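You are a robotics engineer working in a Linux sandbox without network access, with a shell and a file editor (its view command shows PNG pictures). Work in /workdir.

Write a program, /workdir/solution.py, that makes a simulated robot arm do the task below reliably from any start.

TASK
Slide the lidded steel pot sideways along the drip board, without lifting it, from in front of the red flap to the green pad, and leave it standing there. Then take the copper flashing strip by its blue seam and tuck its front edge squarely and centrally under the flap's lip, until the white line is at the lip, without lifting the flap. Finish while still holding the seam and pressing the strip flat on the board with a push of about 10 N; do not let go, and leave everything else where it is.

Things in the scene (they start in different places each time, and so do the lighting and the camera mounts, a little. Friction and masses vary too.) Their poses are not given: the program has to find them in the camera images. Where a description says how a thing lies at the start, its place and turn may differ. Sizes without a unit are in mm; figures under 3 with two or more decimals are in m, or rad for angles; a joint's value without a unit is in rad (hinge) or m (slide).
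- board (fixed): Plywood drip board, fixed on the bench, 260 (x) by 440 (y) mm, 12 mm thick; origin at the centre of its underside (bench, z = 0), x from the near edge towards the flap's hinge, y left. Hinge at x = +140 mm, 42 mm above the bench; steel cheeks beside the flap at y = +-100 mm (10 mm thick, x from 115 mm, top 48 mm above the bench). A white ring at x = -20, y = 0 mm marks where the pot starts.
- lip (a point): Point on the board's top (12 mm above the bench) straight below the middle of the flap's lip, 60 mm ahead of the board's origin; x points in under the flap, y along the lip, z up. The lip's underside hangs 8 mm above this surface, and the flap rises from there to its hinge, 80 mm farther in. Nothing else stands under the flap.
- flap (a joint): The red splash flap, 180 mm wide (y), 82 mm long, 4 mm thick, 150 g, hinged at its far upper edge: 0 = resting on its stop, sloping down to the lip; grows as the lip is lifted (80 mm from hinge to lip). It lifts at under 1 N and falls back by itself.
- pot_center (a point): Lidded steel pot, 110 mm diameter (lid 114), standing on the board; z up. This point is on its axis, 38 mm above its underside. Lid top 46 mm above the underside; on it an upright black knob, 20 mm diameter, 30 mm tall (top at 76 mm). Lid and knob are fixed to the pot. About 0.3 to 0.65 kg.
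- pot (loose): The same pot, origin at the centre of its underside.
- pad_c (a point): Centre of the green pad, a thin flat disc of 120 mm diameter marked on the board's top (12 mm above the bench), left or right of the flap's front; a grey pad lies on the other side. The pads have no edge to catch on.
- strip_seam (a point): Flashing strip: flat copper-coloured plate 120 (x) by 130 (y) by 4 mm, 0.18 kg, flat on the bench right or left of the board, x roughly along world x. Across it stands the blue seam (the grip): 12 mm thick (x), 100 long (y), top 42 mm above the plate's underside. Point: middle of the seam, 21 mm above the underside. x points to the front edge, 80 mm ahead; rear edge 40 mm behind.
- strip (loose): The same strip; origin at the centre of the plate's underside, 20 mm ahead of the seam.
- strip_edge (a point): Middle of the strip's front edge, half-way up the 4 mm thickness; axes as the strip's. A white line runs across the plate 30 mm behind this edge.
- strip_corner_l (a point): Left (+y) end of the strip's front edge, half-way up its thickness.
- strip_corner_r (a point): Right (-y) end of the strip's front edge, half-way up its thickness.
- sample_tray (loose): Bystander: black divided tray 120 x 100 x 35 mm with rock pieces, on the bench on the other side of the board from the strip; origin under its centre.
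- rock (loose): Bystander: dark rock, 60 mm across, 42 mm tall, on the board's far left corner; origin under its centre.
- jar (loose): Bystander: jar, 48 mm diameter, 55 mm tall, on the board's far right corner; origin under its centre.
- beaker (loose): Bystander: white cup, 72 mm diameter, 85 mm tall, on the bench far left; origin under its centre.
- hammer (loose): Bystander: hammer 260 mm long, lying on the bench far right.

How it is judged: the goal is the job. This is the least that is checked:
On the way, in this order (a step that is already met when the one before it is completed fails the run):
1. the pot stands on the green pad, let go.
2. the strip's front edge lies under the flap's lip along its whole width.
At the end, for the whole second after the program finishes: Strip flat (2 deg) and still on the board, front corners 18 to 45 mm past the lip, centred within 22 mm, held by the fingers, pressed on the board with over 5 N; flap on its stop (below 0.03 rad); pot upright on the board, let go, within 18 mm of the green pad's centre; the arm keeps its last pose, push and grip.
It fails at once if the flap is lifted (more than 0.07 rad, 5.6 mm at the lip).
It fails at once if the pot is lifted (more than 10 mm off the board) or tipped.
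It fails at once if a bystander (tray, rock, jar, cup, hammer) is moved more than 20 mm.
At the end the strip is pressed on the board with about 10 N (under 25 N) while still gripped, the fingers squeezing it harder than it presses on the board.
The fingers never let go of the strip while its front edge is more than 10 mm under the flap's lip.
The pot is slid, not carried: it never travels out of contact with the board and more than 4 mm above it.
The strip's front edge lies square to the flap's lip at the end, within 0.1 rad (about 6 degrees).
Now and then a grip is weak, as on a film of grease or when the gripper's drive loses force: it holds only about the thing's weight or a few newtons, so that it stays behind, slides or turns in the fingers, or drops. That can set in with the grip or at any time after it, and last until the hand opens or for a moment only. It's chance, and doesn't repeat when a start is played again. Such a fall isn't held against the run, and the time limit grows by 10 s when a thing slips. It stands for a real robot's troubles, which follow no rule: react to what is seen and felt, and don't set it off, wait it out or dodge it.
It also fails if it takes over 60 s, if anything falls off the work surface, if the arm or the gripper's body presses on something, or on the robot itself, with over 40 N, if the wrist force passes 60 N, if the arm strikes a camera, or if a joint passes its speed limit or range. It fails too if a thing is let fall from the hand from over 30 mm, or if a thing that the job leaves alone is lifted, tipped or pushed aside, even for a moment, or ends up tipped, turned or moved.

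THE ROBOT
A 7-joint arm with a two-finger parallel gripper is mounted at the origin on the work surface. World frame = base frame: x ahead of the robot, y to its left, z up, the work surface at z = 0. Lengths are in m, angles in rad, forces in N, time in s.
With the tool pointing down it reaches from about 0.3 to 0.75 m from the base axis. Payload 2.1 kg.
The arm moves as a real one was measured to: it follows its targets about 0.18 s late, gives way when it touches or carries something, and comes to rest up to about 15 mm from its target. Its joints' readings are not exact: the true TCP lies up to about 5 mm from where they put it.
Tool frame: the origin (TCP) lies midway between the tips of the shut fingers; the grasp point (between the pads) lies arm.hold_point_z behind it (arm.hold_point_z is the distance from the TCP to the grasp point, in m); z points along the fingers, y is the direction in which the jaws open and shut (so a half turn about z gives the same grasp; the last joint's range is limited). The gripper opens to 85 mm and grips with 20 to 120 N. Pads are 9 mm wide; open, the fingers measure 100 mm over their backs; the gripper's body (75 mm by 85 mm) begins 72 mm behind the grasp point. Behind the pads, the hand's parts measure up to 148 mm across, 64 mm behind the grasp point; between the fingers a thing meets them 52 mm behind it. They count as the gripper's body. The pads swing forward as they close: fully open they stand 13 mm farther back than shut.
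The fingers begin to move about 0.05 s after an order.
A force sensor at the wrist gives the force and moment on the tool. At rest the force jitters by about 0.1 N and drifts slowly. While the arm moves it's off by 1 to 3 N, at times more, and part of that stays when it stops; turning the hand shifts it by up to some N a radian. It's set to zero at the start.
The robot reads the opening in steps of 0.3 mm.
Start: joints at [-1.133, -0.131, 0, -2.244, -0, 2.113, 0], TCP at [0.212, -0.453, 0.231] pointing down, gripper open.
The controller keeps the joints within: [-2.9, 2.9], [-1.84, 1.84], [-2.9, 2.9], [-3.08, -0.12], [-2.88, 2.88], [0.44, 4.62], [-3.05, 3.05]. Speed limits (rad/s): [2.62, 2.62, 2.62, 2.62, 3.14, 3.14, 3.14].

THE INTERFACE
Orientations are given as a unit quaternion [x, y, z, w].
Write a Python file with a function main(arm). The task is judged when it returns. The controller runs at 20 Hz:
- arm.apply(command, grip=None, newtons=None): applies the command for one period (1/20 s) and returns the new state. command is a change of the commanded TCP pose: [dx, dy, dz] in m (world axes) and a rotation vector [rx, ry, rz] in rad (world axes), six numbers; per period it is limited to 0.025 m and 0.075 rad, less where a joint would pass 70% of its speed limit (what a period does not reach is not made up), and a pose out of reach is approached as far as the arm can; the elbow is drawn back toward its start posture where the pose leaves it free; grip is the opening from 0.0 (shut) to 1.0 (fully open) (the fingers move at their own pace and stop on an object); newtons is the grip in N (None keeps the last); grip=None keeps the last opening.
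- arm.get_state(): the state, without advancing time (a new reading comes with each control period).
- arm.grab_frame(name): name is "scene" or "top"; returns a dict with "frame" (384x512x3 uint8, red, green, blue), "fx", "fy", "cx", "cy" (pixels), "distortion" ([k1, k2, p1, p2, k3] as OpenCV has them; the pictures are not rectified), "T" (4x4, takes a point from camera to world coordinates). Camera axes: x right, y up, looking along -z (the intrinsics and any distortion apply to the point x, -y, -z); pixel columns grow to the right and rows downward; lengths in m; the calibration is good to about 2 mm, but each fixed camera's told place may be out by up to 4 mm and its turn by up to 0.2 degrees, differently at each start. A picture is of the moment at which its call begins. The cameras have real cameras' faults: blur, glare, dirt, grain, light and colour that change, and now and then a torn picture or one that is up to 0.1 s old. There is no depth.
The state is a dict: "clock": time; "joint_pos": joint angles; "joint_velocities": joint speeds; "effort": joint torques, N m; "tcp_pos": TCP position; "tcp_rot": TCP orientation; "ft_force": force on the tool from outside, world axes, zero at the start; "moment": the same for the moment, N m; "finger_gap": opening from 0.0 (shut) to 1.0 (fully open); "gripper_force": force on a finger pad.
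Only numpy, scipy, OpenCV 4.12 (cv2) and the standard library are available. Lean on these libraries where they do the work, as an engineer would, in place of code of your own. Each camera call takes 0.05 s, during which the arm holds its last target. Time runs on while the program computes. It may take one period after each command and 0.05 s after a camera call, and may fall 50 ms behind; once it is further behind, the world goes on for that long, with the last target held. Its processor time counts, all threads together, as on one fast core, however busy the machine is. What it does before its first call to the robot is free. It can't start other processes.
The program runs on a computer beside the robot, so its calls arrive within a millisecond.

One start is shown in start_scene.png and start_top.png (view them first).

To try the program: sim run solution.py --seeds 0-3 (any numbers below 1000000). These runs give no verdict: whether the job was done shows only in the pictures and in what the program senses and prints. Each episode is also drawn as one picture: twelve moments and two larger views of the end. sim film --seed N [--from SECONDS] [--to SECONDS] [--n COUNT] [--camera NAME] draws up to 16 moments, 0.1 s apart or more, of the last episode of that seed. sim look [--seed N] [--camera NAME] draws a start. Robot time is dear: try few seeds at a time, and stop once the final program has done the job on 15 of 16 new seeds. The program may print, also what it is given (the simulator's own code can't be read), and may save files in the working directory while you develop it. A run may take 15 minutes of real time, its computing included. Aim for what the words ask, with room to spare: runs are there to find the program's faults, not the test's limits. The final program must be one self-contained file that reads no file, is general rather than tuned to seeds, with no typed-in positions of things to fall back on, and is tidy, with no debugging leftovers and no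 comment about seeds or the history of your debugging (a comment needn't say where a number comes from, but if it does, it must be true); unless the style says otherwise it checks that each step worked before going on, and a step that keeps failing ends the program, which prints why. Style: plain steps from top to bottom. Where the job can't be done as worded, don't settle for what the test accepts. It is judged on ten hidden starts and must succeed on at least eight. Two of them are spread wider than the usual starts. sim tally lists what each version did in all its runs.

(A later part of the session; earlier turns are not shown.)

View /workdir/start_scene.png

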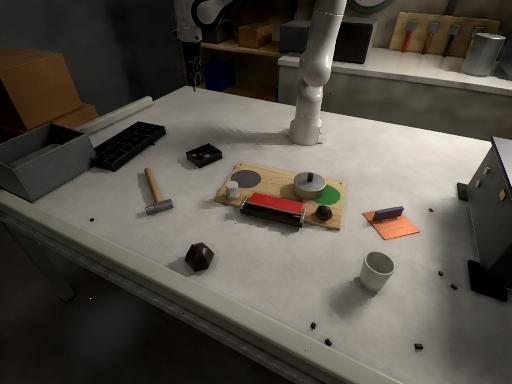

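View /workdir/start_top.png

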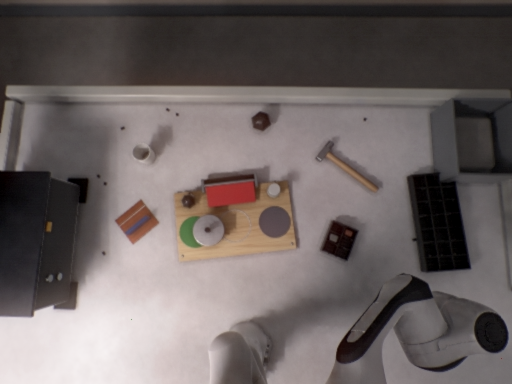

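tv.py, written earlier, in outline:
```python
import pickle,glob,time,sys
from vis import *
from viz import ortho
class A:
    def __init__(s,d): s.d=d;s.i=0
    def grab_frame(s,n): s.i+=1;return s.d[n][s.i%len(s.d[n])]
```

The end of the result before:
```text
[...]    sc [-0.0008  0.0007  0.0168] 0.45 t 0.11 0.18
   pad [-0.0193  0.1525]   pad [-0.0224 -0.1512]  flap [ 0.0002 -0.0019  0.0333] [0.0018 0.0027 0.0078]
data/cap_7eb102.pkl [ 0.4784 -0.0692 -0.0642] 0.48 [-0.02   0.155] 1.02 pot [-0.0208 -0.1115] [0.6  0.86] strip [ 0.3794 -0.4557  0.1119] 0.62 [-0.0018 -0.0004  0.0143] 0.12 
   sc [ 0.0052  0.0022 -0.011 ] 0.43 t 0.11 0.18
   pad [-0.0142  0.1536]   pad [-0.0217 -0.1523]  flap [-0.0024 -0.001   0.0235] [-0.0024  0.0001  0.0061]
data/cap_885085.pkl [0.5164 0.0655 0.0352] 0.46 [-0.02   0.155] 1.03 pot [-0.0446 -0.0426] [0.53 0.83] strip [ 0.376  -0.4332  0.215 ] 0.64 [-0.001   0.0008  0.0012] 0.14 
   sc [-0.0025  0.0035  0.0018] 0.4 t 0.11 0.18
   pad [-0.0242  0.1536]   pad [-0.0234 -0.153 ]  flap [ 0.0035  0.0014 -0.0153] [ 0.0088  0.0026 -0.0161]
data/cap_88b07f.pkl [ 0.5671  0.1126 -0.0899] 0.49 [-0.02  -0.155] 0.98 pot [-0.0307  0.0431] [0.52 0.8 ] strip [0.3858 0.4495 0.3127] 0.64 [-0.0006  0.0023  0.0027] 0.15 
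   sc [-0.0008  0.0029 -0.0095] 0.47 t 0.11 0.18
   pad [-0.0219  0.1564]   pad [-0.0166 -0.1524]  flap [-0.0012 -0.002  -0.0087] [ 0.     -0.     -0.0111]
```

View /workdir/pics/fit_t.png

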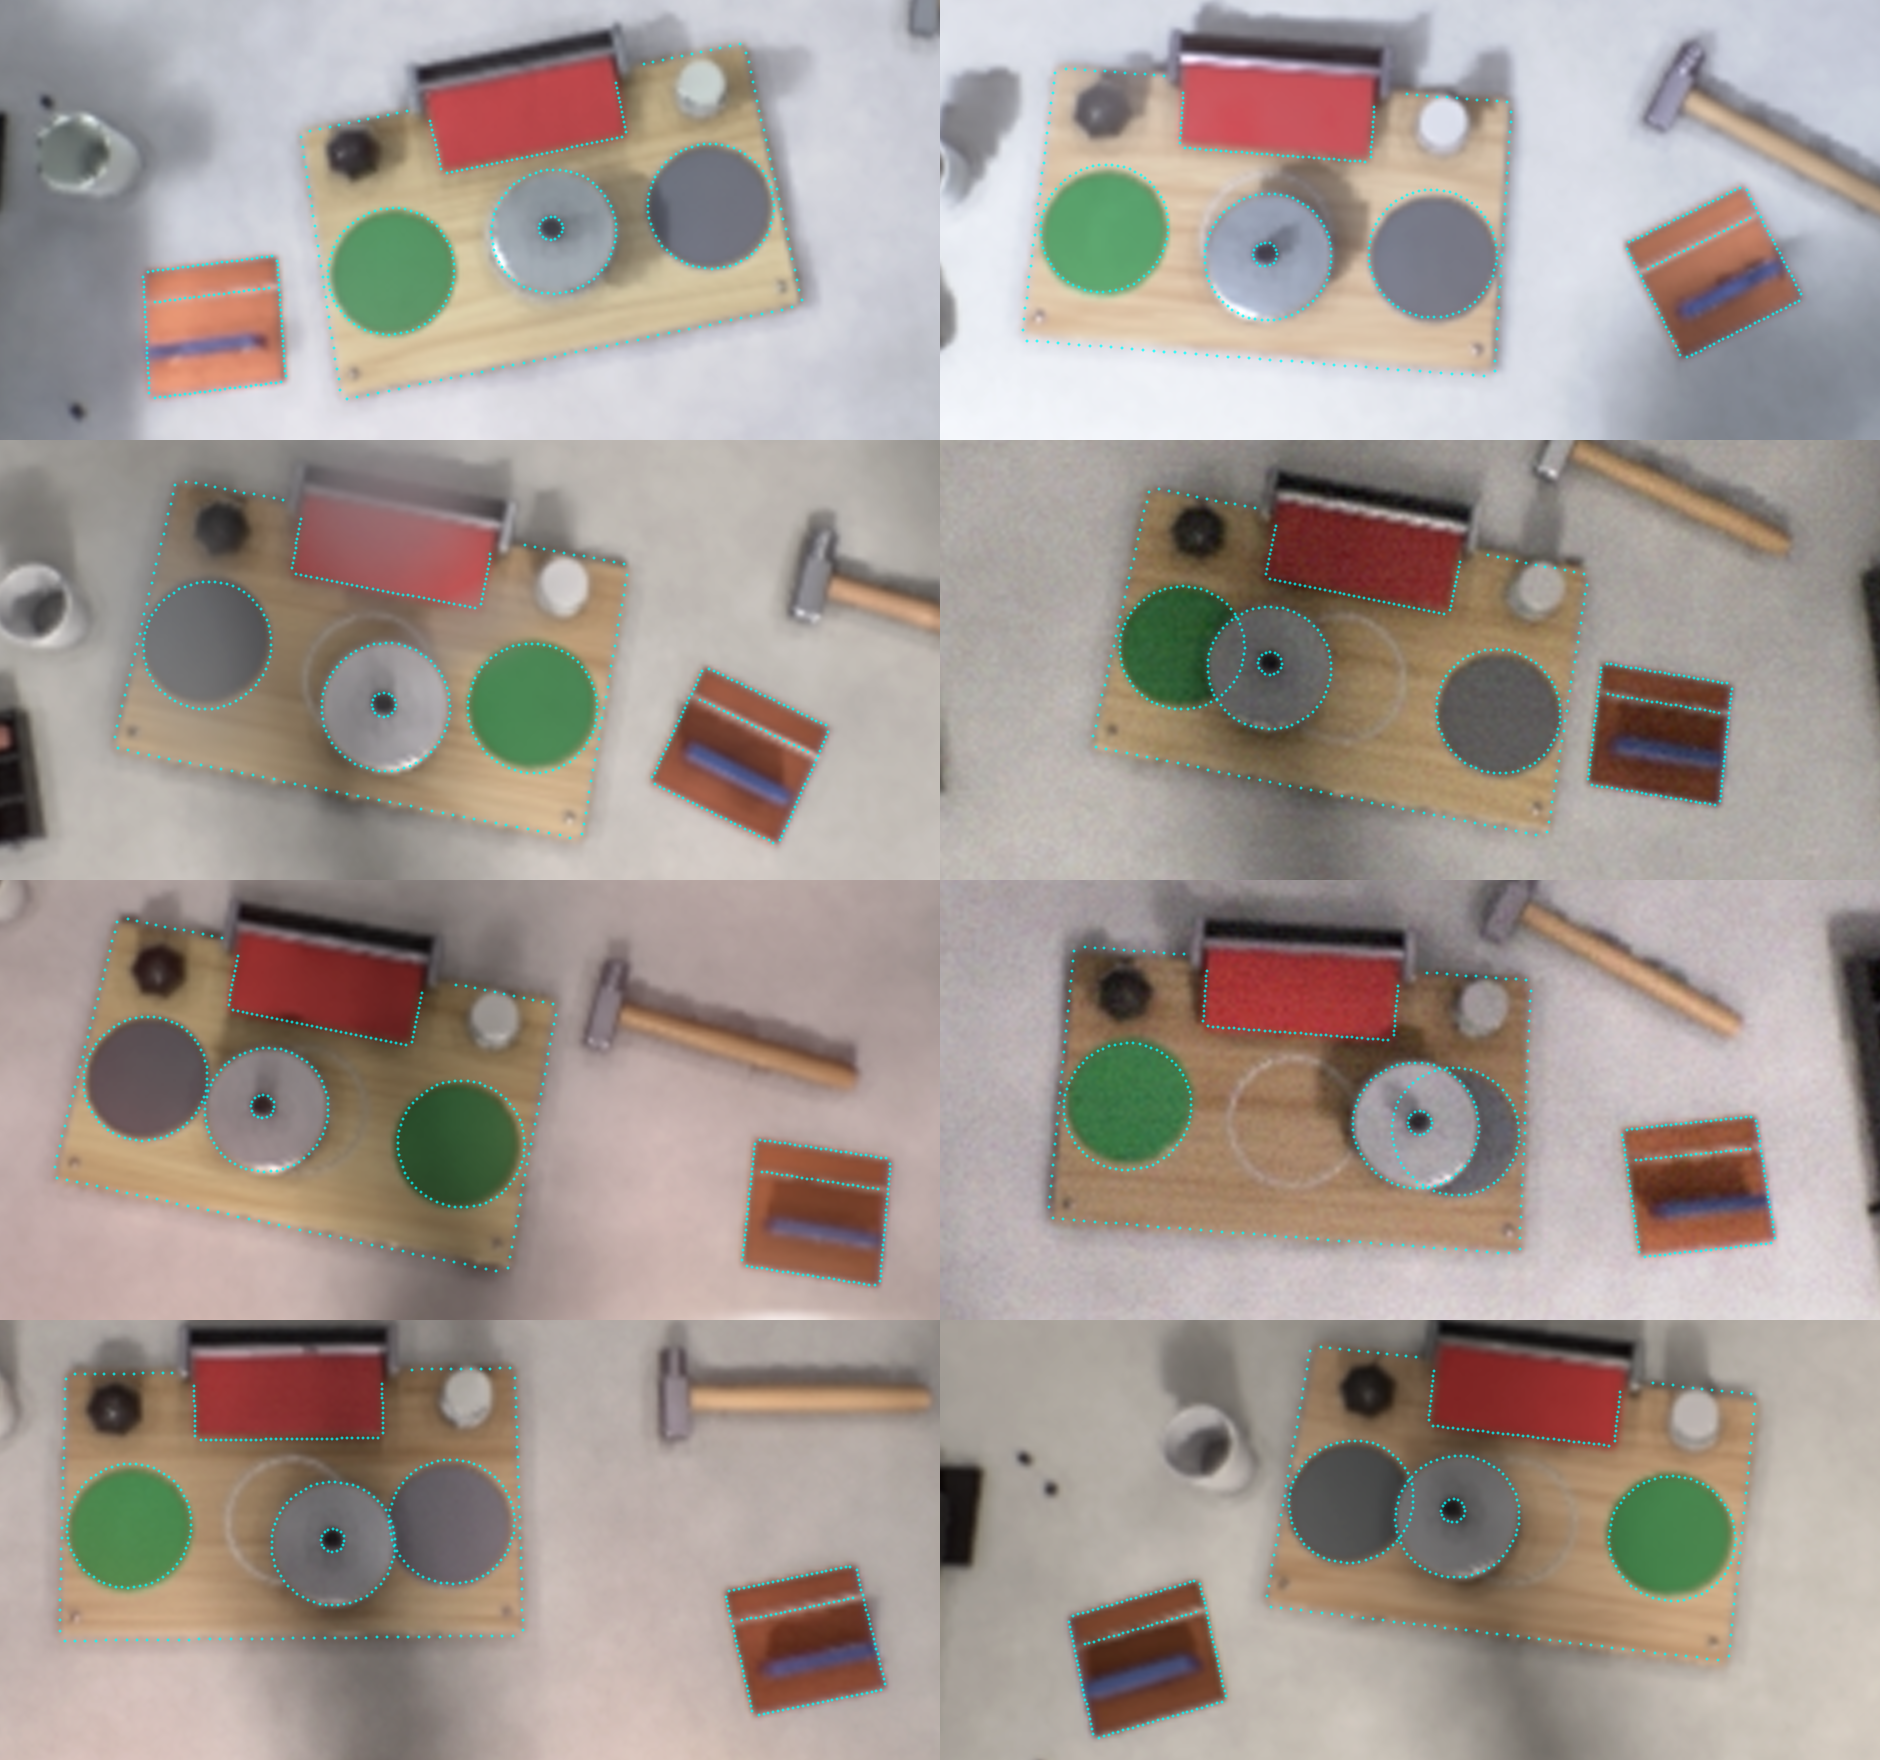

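```bash
cd /workdir; cat > tv2.py <<'E'
from tv import *
np.set_printoptions(precision=1,suppress=True,linewidth=200)
def mk(g):
  def contrast(self, outline, pose, reach=0.003):
        points = to_world(pose, outline[:, :2])
        step = reach * (1 + outline[:, 5:] / 2) * outline[:, 3:5] @ turn(pose[2]).T
        left, middle, right = (self.colours(np.stack([points - step, points, points + step]), outline[:, 2]).clip(0)/130)**g/g
        change = left - right
        grey = change.mean(axis=1, keepdims=True)
        edge = np.linalg.norm(0.5 * grey + 2 * (change - grey), axis=1)
        line = (2 * middle - left - right).mean(axis=1).clip(0)
        strength = np.where(outline[:, 5] > 0, line, edge)
        return strength / (strength + 0.3)
  return contrast
for g in (1,2):
  View.contrast=mk(g);print(g)
  for f in sorted(glob.glob('data/cap_*.pkl')):
    a=A(pickle.load(open(f,'rb')))
    top=View(a,'top');sc=View(a,'scene')
    b,q=find_board(top);bs,qs=sc.fit(BOARD,b,reaches=(.012,.006,.003))
    for v,bb in((top,b),(sc,bs)):
      for sg in(1,-1):
        r=max(((v.fit(circle(0,0,.012,r),[*to_world(bb,(PAD_X,sg*PAD_Y)),0],False,(.004,)),r) for r in np.arange(.056,.0631,.001)),key=lambda x:x[0][1])
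        print(to_local(bb,r[0][0][:2])*1e3,round(r[1]*1e3),end=' ')
      print('flap',(v.fit(BOARD[(BOARD[:,2]>.02)],bb)[0]-bb)*1e3,end=' | ')
    print((bs-b)*1e3)
E
python3 tv2.py
cat > dyn.py <<'E'
import numpy as np,pickle
from scipy.spatial.transform import Rotation as R
def main(arm):
    s=arm.get_state();p=s['tcp_pos'].copy();r=R.from_quat(s['tcp_rot']);log=[]
    def step(P,Q,**k):
        nonlocal p,r
        s=arm.apply([*(P-p),*(Q*r.inv()).as_rotvec()],**k);p=P;r=Q
        log.append((s,p.copy(),r.as_quat()));return s
    def go(P,yaw,T,w=1.0,**k):
        P=np.array(P);p0=p.copy();r0=r;Q=R.from_euler('z',yaw)*R.from_euler('x',np.pi);v=(Q*r0.inv()).as_rotvec()
        n=int(T*20)
        for i in range(1,n+1):
            a=(1-np.cos(np.pi*i/n))/2;step(p0+a*(P-p0),R.from_rotvec(a*v)*r0,**k)
        for i in range(int(w*20)):
            s=step(P,Q)
            if i in(5,10,int(w*20)-1):print(i,np.round((s['tcp_pos']-P)*1e3,1),np.round((R.from_quat(s['tcp_rot'])*Q.inv()).as_rotvec()*1e3),np.round(s['ft_force'],1),round(s['finger_gap'],3),round(s['gripper_force'],1))
        print(P,np.round(s['joint_pos'],2))
    go([.45,0,.2],0,2.5)
    go([.45,0,.13],0,1,grip=0.,newtons=40)
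    go([.45,0,.13],np.pi/2,1.8,grip=1.)
    go([.452,0,.13],np.pi/2,.2)
    go([.454,0,.13],np.pi/2,.2)
    go([.456,0,.13],np.pi/2,.2)
    go([.456,0.002,.13],np.pi/2,.2)
    go([.456,0.004,.13],np.pi/2,.2)
    go([.456,0.004,.128],np.pi/2,.2)
    go([.456,0.004,.126],np.pi/2,.2)
    go([.456,0.15,.126],np.pi/2,2)
    go([.35,0.42,.126],np.pi/2,2)
    go([.26,0.15,.126],np.pi/2,2)
    go([.26,0.0,.126],np.pi/2,2)
    pickle.dump(log,open('data/dyn.pkl','wb'))
E
sim run dyn.py --seeds 1; ls pics
```

```text
1
[-22.3 152.7] 59 [ -20.8 -153.7] 59 flap [ 1.9 -0.4 -1.3] | [-23.6 151.7] 59 [ -22.1 -152.5] 59 flap [ 1.  -0.5  0.2] | [ 8.4 -5.3  0.1]
[-24.6 154.5] 59 [ -24.7 -155.6] 59 flap [4.7 1.2 0.6] | [-23.6 153.9] 60 [ -25.4 -156.9] 60 flap [ 7.   1.2 -4.7] | [-1.1 -1.8  9.4]
[-16.4 156.5] 60 [ -16.9 -154.6] 59 flap [-2.  -1.7 16.3] | [-17.3 155.1] 61 [ -18.6 -155.1] 60 flap [ -2.    0.8 -16.2] | [-9.9 -3.5  5.7]
[-19.1 158. ] 58 [ -24.1 -156.6] 59 flap [ 2.5 -0.6 22.2] | [-20.6 153.7] 59 [ -21.9 -156.2] 59 flap [ 2.8 -0.9 27.7] | [-2.   4.9 -5.9]
[-19.2 152.3] 59 [ -23.2 -151. ] 59 flap [ 1.2 -0.3 15.1] | [-20.1 151.1] 57 [ -23.6 -152.1] 60 flap [ 1.5 -1.7 19.6] | [-1.1  0.5 12.4]
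[-14.9 154. ] 59 [ -21.9 -151.2] 62 flap [-1.8 -1.1 29.2] | [-16.4 155.8] 58 [ -25.7 -153.1] 57 flap [-0.9  2.5 -3.9] | [ 3.6 -0.4  8.7]
[-24.6 153.4] 59 [ -23.2 -153.4] 59 flap [  3.6   0.9 -11.3] | [-23.5 151.1] 57 [ -20.7 -152.6] 60 flap [  7.5   1.1 -22.7] | [-1.9  3.2  4.4]
[-21.8 157.2] 59 [ -16.2 -152.6] 59 flap [ -0.3  -1.3 -19.2] | [-23.9 154.8] 60 [ -15.6 -151.9] 60 flap [  0.7  -0.5 -15.7] | [ -0.9   1.6 -10.9]
2
[-22.  152.7] 60 [ -20.7 -153.6] 60 flap [1.9 0.4 3.8] | [-21.7 151.7] 60 [ -20.2 -153.2] 60 flap [  0.    0.7 -13.9] | [ 7.  -5.8  3.1]
[-24.5 154.8] 60 [ -24.6 -155.6] 60 flap [4.8 1.3 4.8] | [-24.9 153.9] 61 [ -23.2 -156.5] 60 flap [7.1 2.5 2.4] | [-1.4 -2.5 -1.9]
[-17.1 156.5] 60 [ -17.  -154.6] 60 flap [-1.6 -1.3 13.6] | [-18.2 155.2] 61 [ -17.7 -155.3] 60 flap [ -1.3  -1.4 -11.4] | [-10.2  -3.2   1.7]
[-19.6 156.2] 60 [ -24.1 -156.4] 60 flap [ 3.  -0.5 11.5] | [-20.5 153.6] 60 [ -21.1 -155.4] 60 flap [ 1.4 -2.5 54.8] | [-3.3  4.3 -7.6]
[-19.8 152.1] 60 [ -23.3 -151.1] 60 flap [ 3.   0.1 15.5] | [-21.5 153.6] 58 [ -22.6 -152.4] 61 flap [ 2.4 -1.4 13.5] | [-1.9  0.8  8.9]
[-15.4 154.1] 60 [ -21.2 -151.5] 62 flap [-0.5 -2.2 43.9] | [-16.1 155.8] 59 [ -25.9 -153.1] 57 flap [-1.1 -1.9 27.4] | [ 3.2 -0.1 14.5]
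[-24.7 153.3] 60 [ -23.5 -153.6] 59 flap [  3.7   1.  -10.8] | [-23.1 151.3] 58 [ -20.6 -152.6] 60 flap [ 6.1 -0.7 -7.4] | [-2.   2.8  5.1]
[-21.6 156. ] 60 [ -16.5 -153.1] 60 flap [  0.6  -1.7 -23.2] | [-23.6 155.1] 60 [ -15.1 -151.5] 61 flap [  1.7  -1.  -16. ] | [ -1.3   0.8 -13.6]
seed 1: ran (30.0 s)
  peaks (forces smoothed over 0.04 s; joint_speed as a share of its limit): {'wrist_N': 0.82, 'joint_speed': 0.42}
  printed:
    5 [-5.8  3.2 -1.2] [  4.   4. -20.] [0.5 1.4 0. ] 0.998 0.0
    10 [-5.7  2.1 -0.7] [  6.   3. -17.] [ 0.4  1.2 -0.1] 0.998 0.0
    19 [-5.8  2.2 -0.4] [ 8.  4. -8.] [ 0.5  1.5 -0.1] 0.998 0.0
    [0.45 0.   0.2 ] [-0.28 -0.27  0.27 -2.46  0.1   2.2  -0.07]
    5 [1.5 2.6 1.4] [16. 10.  7.] [ 0.6  1.5 -0.1] 0.0 0.0
    10 [1.6 2.7 1.6] [16. 10.  7.] [0.5 1.4 0.1] 0.0 0.0
    19 [1.6 2.7 1.8] [16. 10.  7.] [0.5 1.3 0.2] 0.0 0.0
    [0.45 0.   0.13] [-0.15 -0.12  0.15 -2.51  0.05  2.38 -0.04]
    5 [1.8 3.9 2.3] [  7.   9. -38.] [-1.   2.4  0. ] 0.998 0.0
    10 [1.8 3.9 2.3] [  7.   9. -32.] [-1.   2.4  0.1] 0.998 0.0
    19 [1.8 3.9 2.3] [  7.   9. -32.] [-1.   2.3  0.2] 0.998 0.0
    [0.45 0.   0.13] [-0.   -0.12  0.01 -2.51  0.01  2.38 -1.54]
    5 [-0.   3.9  2.4] [  7.   8. -31.] [-1.   2.3  0. ] 0.998 0.0
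    10 [-0.   3.9  2.4] [  7.   8. -31.] [-1.   2.3  0.1] 0.998 0.0
    19 [-0.   3.9  2.4] [  7.   8. -31.] [-1.   2.4  0.1] 0.998 0.0
    [0.452 0.    0.13 ] [-0.   -0.12  0.01 -2.51  0.01  2.38 -1.54]
    5 [-1.6  3.9  2.1] [  7.   7. -31.] [-1.   2.3  0.1] 0.998 0.0
    10 [-1.6  3.9  2.1] [  7.   7. -31.] [-1.   2.3  0.1] 0.998 0.0
    19 [-1.6  3.9  2.1] [  7.   7. -31.] [-1.   2.3  0.2] 0.998 0.0
    [0.454 0.    0.13 ] [-0.   -0.12  0.01 -2.51  0.01  2.39 -1.54]
    5 [-3.2  3.9  1.5] [  7.   7. -31.] [-0.9  2.3  0.1] 0.998 0.0
    10 [-3.2  3.8  1.4] [  7.   7. -31.] [-0.9  2.3  0.1] 0.998 0.0
    19 [-3.2  3.8  1.4] [  7.   7. -31.] [-1.   2.3  0.1] 0.998 0.0
    [0.456 0.    0.13 ] [-0.   -0.12  0.01 -2.51  0.01  2.39 -1.54]
    5 [-3.2  2.   1.4] [  7.   7. -31.] [-1.   2.2  0.2] 0.998 0.0
    10 [-3.2  2.   1.4] [  7.   7. -31.] [-1.   2.3  0.2] 0.998 0.0
    19 [-3.2  2.   1.4] [  7.   7. -31.] [-0.9  2.2  0.1] 0.998 0.0
    [0.456 0.002 0.13 ] [-0.   -0.12  0.01 -2.51  0.01  2.39 -1.54]
    5 [-3.2  1.5  1.4] [  7.   7. -27.] [-0.9  2.3  0.2] 0.998 0.0
    10 [-3.2  1.5  1.4] [  7.   7. -27.] [-0.9  2.3  0.1] 0.998 0.0
    19 [-3.2  1.5  1.4] [  7.   7. -27.] [-0.8  2.3  0.1] 0.998 0.0
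    [0.456 0.004 0.13 ] [ 0.   -0.12  0.01 -2.51  0.01  2.39 -1.54]
    5 [-2.8  1.5  1.6] [  7.   7. -27.] [-0.8  2.4  0. ] 0.998 0.0
    10 [-2.8  1.5  1.4] [  7.   7. -27.] [-1.   2.5  0.1] 0.998 0.0
    19 [-2.8  1.6  1.4] [  7.   7. -27.] [-0.8  2.3  0. ] 0.998 0.0
    [0.456 0.004 0.128] [ 0.   -0.11  0.01 -2.51  0.01  2.39 -1.54]
    5 [-2.4  1.6  1.8] [  7.   7. -27.] [-1.   2.2  0. ] 0.998 0.0
    10 [-2.4  1.6  1.6] [  7.   7. -27.] [-1.1  2.3  0.1] 0.998 0.0
    19 [-2.4  1.6  1.6] [  7.   7. -27.] [-1.2  2.3  0.1] 0.998 0.0
    [0.456 0.004 0.126] [ 0.   -0.11  0.01 -2.51  0.01  2.4  -1.54]
    5 [-4.6 -2.2 -0.2] [ 2. -0. 11.] [-0.9  2.1 -0.1] 0.998 0.0
    10 [-4.7 -1.7 -0.2] [ 3. -0. 11.] [-0.9  2.   0.1] 0.998 0.0
    19 [-4.7 -1.7 -0.2] [ 3. -0. 10.] [-0.9  1.9  0. ] 0.998 0.0
    [0.456 0.15  0.126] [ 0.21 -0.05  0.1  -2.45  0.01  2.4  -1.27]
    5 [-3.8 -0.4 -0.5] [19.  4.  7.] [-1.1  2.3 -0.1] 0.998 0.0
    10 [-2.2 -1.5 -0.5] [17.  3.  5.] [-0.8  2.3  0.1] 0.998 0.0
    19 [-1.8 -1.7 -0.7] [14. -0.  5.] [-1.1  2.2  0.2] 0.998 0.0
    [0.35  0.42  0.126] [ 0.69  0.13  0.18 -2.22 -0.02  2.37 -0.69]
    5 [ 3.6  9.1 -2.3] [ -1.  10. -28.] [-0.7  2.2  0.1] 0.998 0.0
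    10 [ 3.5  9.  -2.5] [ -1.  11. -27.] [-0.6  2.4  0.1] 0.998 0.0
    19 [ 3.4  9.  -2.5] [ -1.  11. -27.] [-0.7  2.4  0. ] 0.998 0.0
    [0.26  0.15  0.126] [ 0.6  -0.58 -0.07 -2.95 -0.05  2.37 -0.97]
    5 [ 5.4  2.7 -1.1] [ -9.  15. -27.] [-0.9  2.4  0.1] 0.998 0.0
    10 [ 5.3  2.7 -1.2] [ -9.  15. -27.] [-0.8  2.4  0.1] 0.998 0.0
    19 [ 5.3  2.7 -1.2] [ -9.  15. -27.] [-0.7  2.4  0. ] 0.998 0.0
    [0.26  0.    0.126] [ 0.39 -0.83 -0.48 -3.05 -0.45  2.21 -1.21]
seed 1 drawn, picture: /workdir/pics/film_9_1.png
1 run
film_9_1.png
fit_s.png
fit_t.png
look_1.png
look_2.png
o_scene.png
o_top.png
```

View /workdir/pics/film_9_1.png

```bash
cd /workdir; python3 - <<'E'
import pickle,numpy as np
from scipy.spatial.transform import Rotation as R
np.set_printoptions(precision=1,suppress=True,linewidth=200)
L=pickle.load(open('data/dyn.pkl','rb'))
for i in list(range(0,112,3))+list(range(330,400,3)):
    s,p,q=L[i];j=max(i-3,0);pd=(L[j][1]+L[max(j-1,0)][1])/2
    print(i,round(s['clock'],2),p*1e3,(s['tcp_pos']-pd)*1e3,(R.from_quat(s['tcp_rot'])*R.from_quat(L[j][2]).inv()).as_rotvec()*1e3,s['ft_force'],round(s['finger_gap'],2))
E
```

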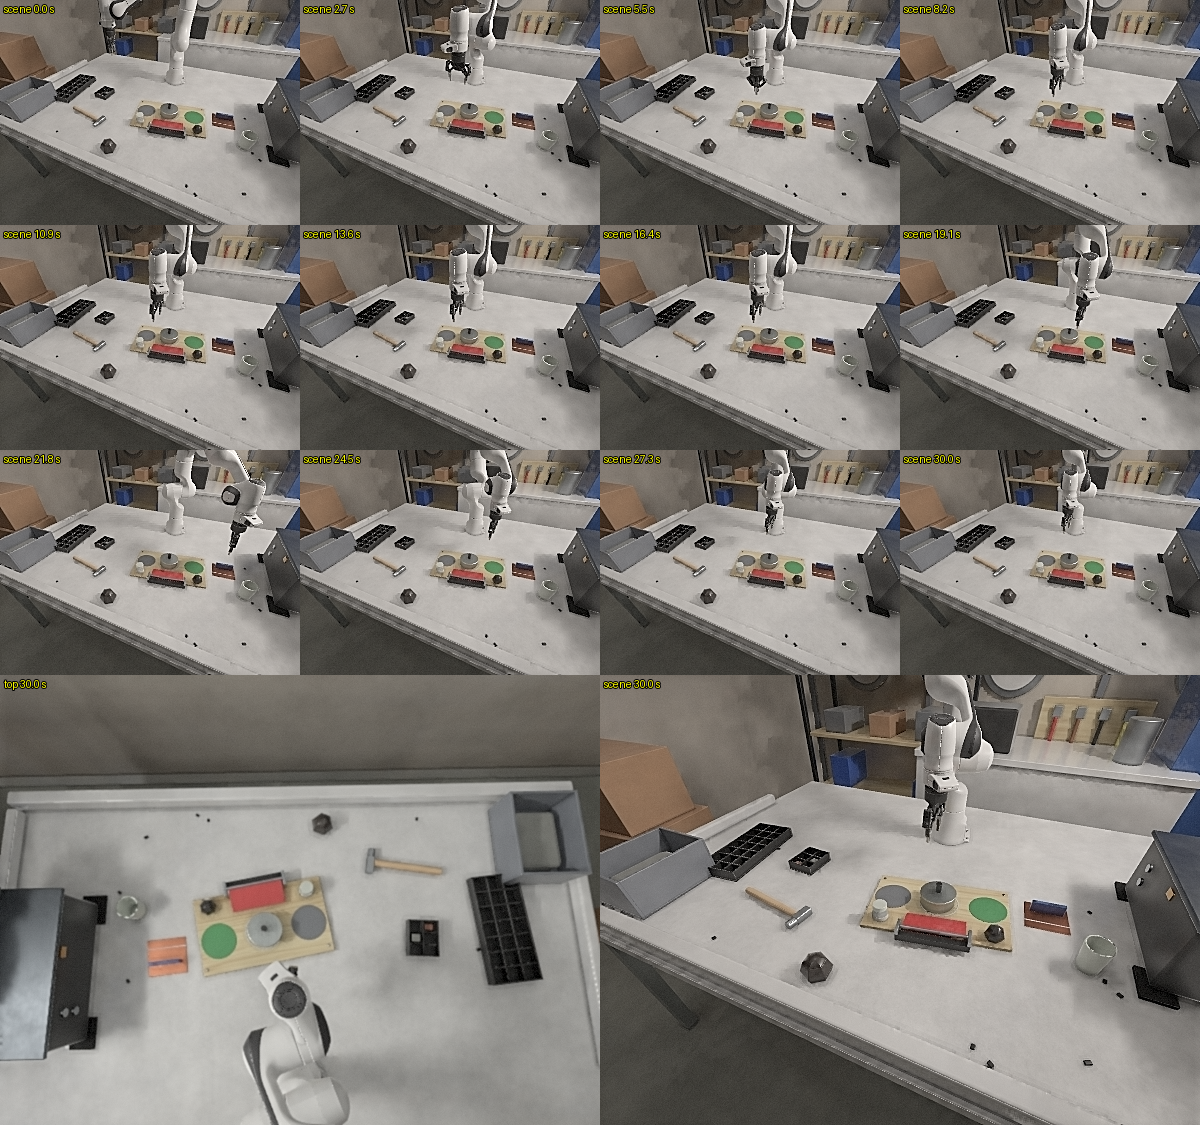

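```text
0 0.05 [ 212.4 -452.7  232.1] [-0.2 -0.5  0. ] [-0.  -0.  -1.1] [ 0.  -0.1 -0. ] 1.0
3 0.2 [ 215.9 -446.1  231.6] [-0.  -0.4  0. ] [-0.   0.1 -0.7] [-0.2 -0.1 -0.1] 1.0
6 0.35 [ 223.5 -431.6  230.6] [ 0.7 -3.6  0.1] [ 0.1  0.9 -9.4] [-0.6 -0.3  0.6] 1.0
9 0.5 [ 234.9 -409.9  229.1] [ 2.8 -7.4 -1.5] [  4.7   5.2 -20.7] [-0.4  0.   0.4] 1.0
12 0.65 [ 249.7 -381.7  227.1] [ 4.9 -8.7 -2.7] [  9.2  12.2 -30. ] [-0.1 -0.5 -1. ] 1.0
15 0.8 [ 267.4 -348.   224.7] [ 5.9 -8.9 -2.1] [  9.   20.8 -33.2] [-0.3 -0.9  0.1] 1.0
18 0.95 [ 287.3 -310.   222. ] [ 6.7 -8.2 -0.9] [  8.   26.4 -35.3] [ 0.2 -0.1 -0. ] 1.0
21 1.1 [ 308.8 -269.1  219.1] [ 7.6 -6.3 -0.1] [  8.2  28.6 -37.2] [-1.   0.  -0.1] 1.0
24 1.25 [ 331.1 -226.6  216.1] [ 8.  -4.4  0.3] [  6.9  29.7 -38.6] [0.3 0.3 0.1] 1.0
27 1.4 [ 353.4 -184.1  213.1] [ 7.8 -2.8  0.4] [  3.5  29.2 -39.5] [ 1.2  0.9 -0.5] 1.0
30 1.55 [ 374.9 -143.2  210.1] [ 7.  -1.6  0.4] [ -0.9  27.6 -39.8] [0.3 1.3 0.1] 1.0
33 1.7 [ 394.8 -105.2  207.5] [ 5.5 -1.   0.8] [ -6.2  24.3 -39.6] [-0.   0.3 -0.8] 1.0
36 1.85 [412.5 -71.5 205.1] [ 1.7 -0.9  2.6] [-15.   17.1 -38.1] [1.3 1.6 2.1] 1.0
39 2.0 [427.3 -43.3 203.1] [-4.  -1.5  2.2] [-23.8   9.6 -34.7] [ 0.5  1.6 -0.5] 1.0
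42 2.15 [438.7 -21.6 201.5] [-7.9 -2.   0.9] [-25.    4.4 -31.9] [ 0.7  2.7 -0.5] 1.0
45 2.3 [446.3  -7.1 200.5] [-8.6 -1.6  0.4] [-18.2   1.4 -30.8] [1.4 2.  0.1] 1.0
48 2.45 [449.8  -0.4 200. ] [-8.  -0.5 -0. ] [ -8.7   1.  -29.8] [0.7 1.1 0.2] 1.0
51 2.6 [450.   0. 200.] [-7.1  1.5 -0.8] [ -1.6   2.6 -25.6] [ 0.6  2.1 -0. ] 1.0
54 2.75 [450.   0. 200.] [-6.   3.3 -1.2] [  3.6   3.7 -20.7] [0.6 1.4 0. ] 1.0
57 2.9 [450.   0. 200.] [-5.7  2.6 -1. ] [  5.3   3.6 -19.4] [ 0.4  1.3 -0.1] 1.0
60 3.05 [450.   0. 200.] [-5.7  2.1 -0.7] [  6.1   3.2 -17.1] [ 0.4  1.2 -0.1] 1.0
63 3.2 [450.   0. 200.] [-5.7  2.1 -0.5] [  6.9   3.1 -13.7] [ 0.6  1.4 -0.1] 1.0
66 3.35 [450.   0. 200.] [-5.8  2.2 -0.4] [  7.7   3.3 -10.5] [ 0.4  1.2 -0. ] 1.0
69 3.5 [450.   0. 200.] [-5.8  2.2 -0.4] [ 8.5  3.5 -7.6] [ 0.5  1.5 -0.1] 1.0
72 3.65 [450.    0.  196.2] [-5.8  2.2 -0.5] [ 9.2  3.6 -4.9] [ 0.5  1.5 -0.4] 0.84
75 3.8 [450.    0.  185.6] [-4.8  2.2  0.8] [10.   2.8 -1.6] [0.7 1.5 0.1] 0.58
78 3.95 [450.    0.  170.5] [-1.9  2.3  4.3] [11.5  2.1  2.5] [-0.   1.2 -0.3] 0.31
81 4.1 [450.    0.  154.2] [0.6 2.2 5.8] [13.4  3.3  5.3] [0.4 1.5 0.2] 0.05
84 4.25 [450.    0.  140.3] [1.1 2.1 4.7] [14.4  6.   6.1] [ 0.6  0.7 -0.3] 0.0
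87 4.4 [450.    0.  131.7] [1.  2.2 3.3] [15.1  8.6  6.4] [0.4 1.6 0.4] 0.0
90 4.55 [450.   0. 130.] [1.  2.4 2.2] [15.7 10.4  6.5] [ 1.1  1.4 -0.2] 0.0
93 4.7 [450.   0. 130.] [1.3 2.6 1.4] [16.1 11.1  6.5] [ 0.6  1.2 -0.3] 0.0
96 4.85 [450.   0. 130.] [1.5 2.7 1.4] [16.  10.2  6.5] [0.6 1.4 0.1] 0.0
99 5.0 [450.   0. 130.] [1.6 2.7 1.5] [15.9 10.   6.6] [0.4 1.3 0.1] 0.0
102 5.15 [450.   0. 130.] [1.6 2.7 1.6] [15.8  9.8  6.6] [0.5 1.4 0.2] 0.0
105 5.3 [450.   0. 130.] [1.6 2.7 1.7] [15.7  9.7  6.5] [0.5 1.3 0.2] 0.0
108 5.45 [450.   0. 130.] [1.6 2.7 1.7] [15.7  9.6  6.5] [0.5 1.3 0.1] 0.0
111 5.6 [450.   0. 130.] [1.7 2.7 1.8] [15.6  9.6  6.7] [0.4 1.4 0.1] 0.07
330 16.55 [456.   4. 126.] [-2.4  1.6  1.6] [  7.4   7.3 -27.2] [-1.2  2.4  0.1] 1.0
333 16.7 [456.   4. 126.] [-2.4  1.6  1.6] [  7.4   7.3 -27.1] [-1.2  2.3  0.1] 1.0
336 16.85 [456.   6. 126.] [-2.4  1.7  1.6] [  7.4   7.3 -27. ] [-1.1  2.2  0. ] 1.0
339 17.0 [456.  12. 126.] [-2.4  1.4  1.6] [  7.4   7.3 -24.5] [-1.1  2.   0.3] 1.0
342 17.15 [456.   21.5 126. ] [-2.5  0.1  1.6] [  7.    7.3 -15.3] [-0.7  2.4 -0.1] 1.0
345 17.3 [456.   34.1 126. ] [-2.7 -1.   1.6] [ 6.   7.2 -0. ] [-0.7  1.6 -0.2] 1.0
348 17.45 [456.   49.1 126. ] [-3.2 -1.6  1.5] [4.6 6.8 7.6] [-0.9  2.1  0.5] 1.0
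351 17.6 [456.   65.6 126. ] [-4.1 -1.8  1.1] [ 2.8  6.3 11.1] [-1.2  2.2  0.2] 1.0
354 17.75 [456.   82.7 126. ] [-5.5 -2.1  0.6] [ 1.   5.4 12.9] [-1.3  2.5  0.3] 1.0
357 17.9 [456.   99.6 126. ] [-6.4 -2.6  0.4] [-0.4  4.5 13.9] [-0.6  2.7  0.1] 1.0
360 18.05 [456.  115.1 126. ] [-6.4 -3.   0.6] [-1.   2.9 14.3] [-0.7  2.7  0. ] 1.0
363 18.2 [456.  128.6 126. ] [-6.1 -3.3  0.7] [-0.9  1.5 14.2] [-0.5  2.4  0.4] 1.0
366 18.35 [456.  139.2 126. ] [-5.8 -3.4  0.5] [-0.3  0.5 13.7] [-0.8  2.6  0.2] 1.0
369 18.5 [456.  146.4 126. ] [-5.4 -3.4  0.3] [ 0.7 -0.1 12.9] [-1.3  2.5  0.4] 1.0
372 18.65 [456.  149.8 126. ] [-5.  -3.5  0.1] [ 1.7 -0.5 11.9] [-0.9  2.5 -0.2] 1.0
375 18.8 [456. 150. 126.] [-4.7 -3.3 -0.1] [ 2.3 -0.5 11.2] [-0.9  2.4 -0. ] 1.0
378 18.95 [456. 150. 126.] [-4.6 -2.4 -0.2] [ 2.5 -0.4 10.9] [-0.8  2.1 -0.1] 1.0
381 19.1 [456. 150. 126.] [-4.6 -1.9 -0.2] [ 2.5 -0.4 10.8] [-0.9  2.1 -0.1] 1.0
384 19.25 [456. 150. 126.] [-4.7 -1.7 -0.2] [ 2.7 -0.4 10.7] [-0.9  2.   0.1] 1.0
387 19.4 [456. 150. 126.] [-4.6 -1.7 -0.2] [ 3.  -0.3 10.6] [-0.8  2.  -0. ] 1.0
390 19.55 [456. 150. 126.] [-4.6 -1.7 -0.2] [ 3.2 -0.3 10.5] [-0.9  2.1 -0. ] 1.0
393 19.7 [456. 150. 126.] [-4.7 -1.7 -0.2] [ 3.4 -0.2 10.4] [-0.9  1.9  0. ] 1.0
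396 19.85 [454.5 153.7 126. ] [-4.7 -1.5 -0.1] [ 3.6 -0.2 10.3] [-0.9  1.8 -0. ] 1.0
399 20.0 [450.2 164.7 126. ] [-4.6 -1.5 -0.1] [ 3.7 -0.2  9.9] [-0.9  1.7  0. ] 1.0
```

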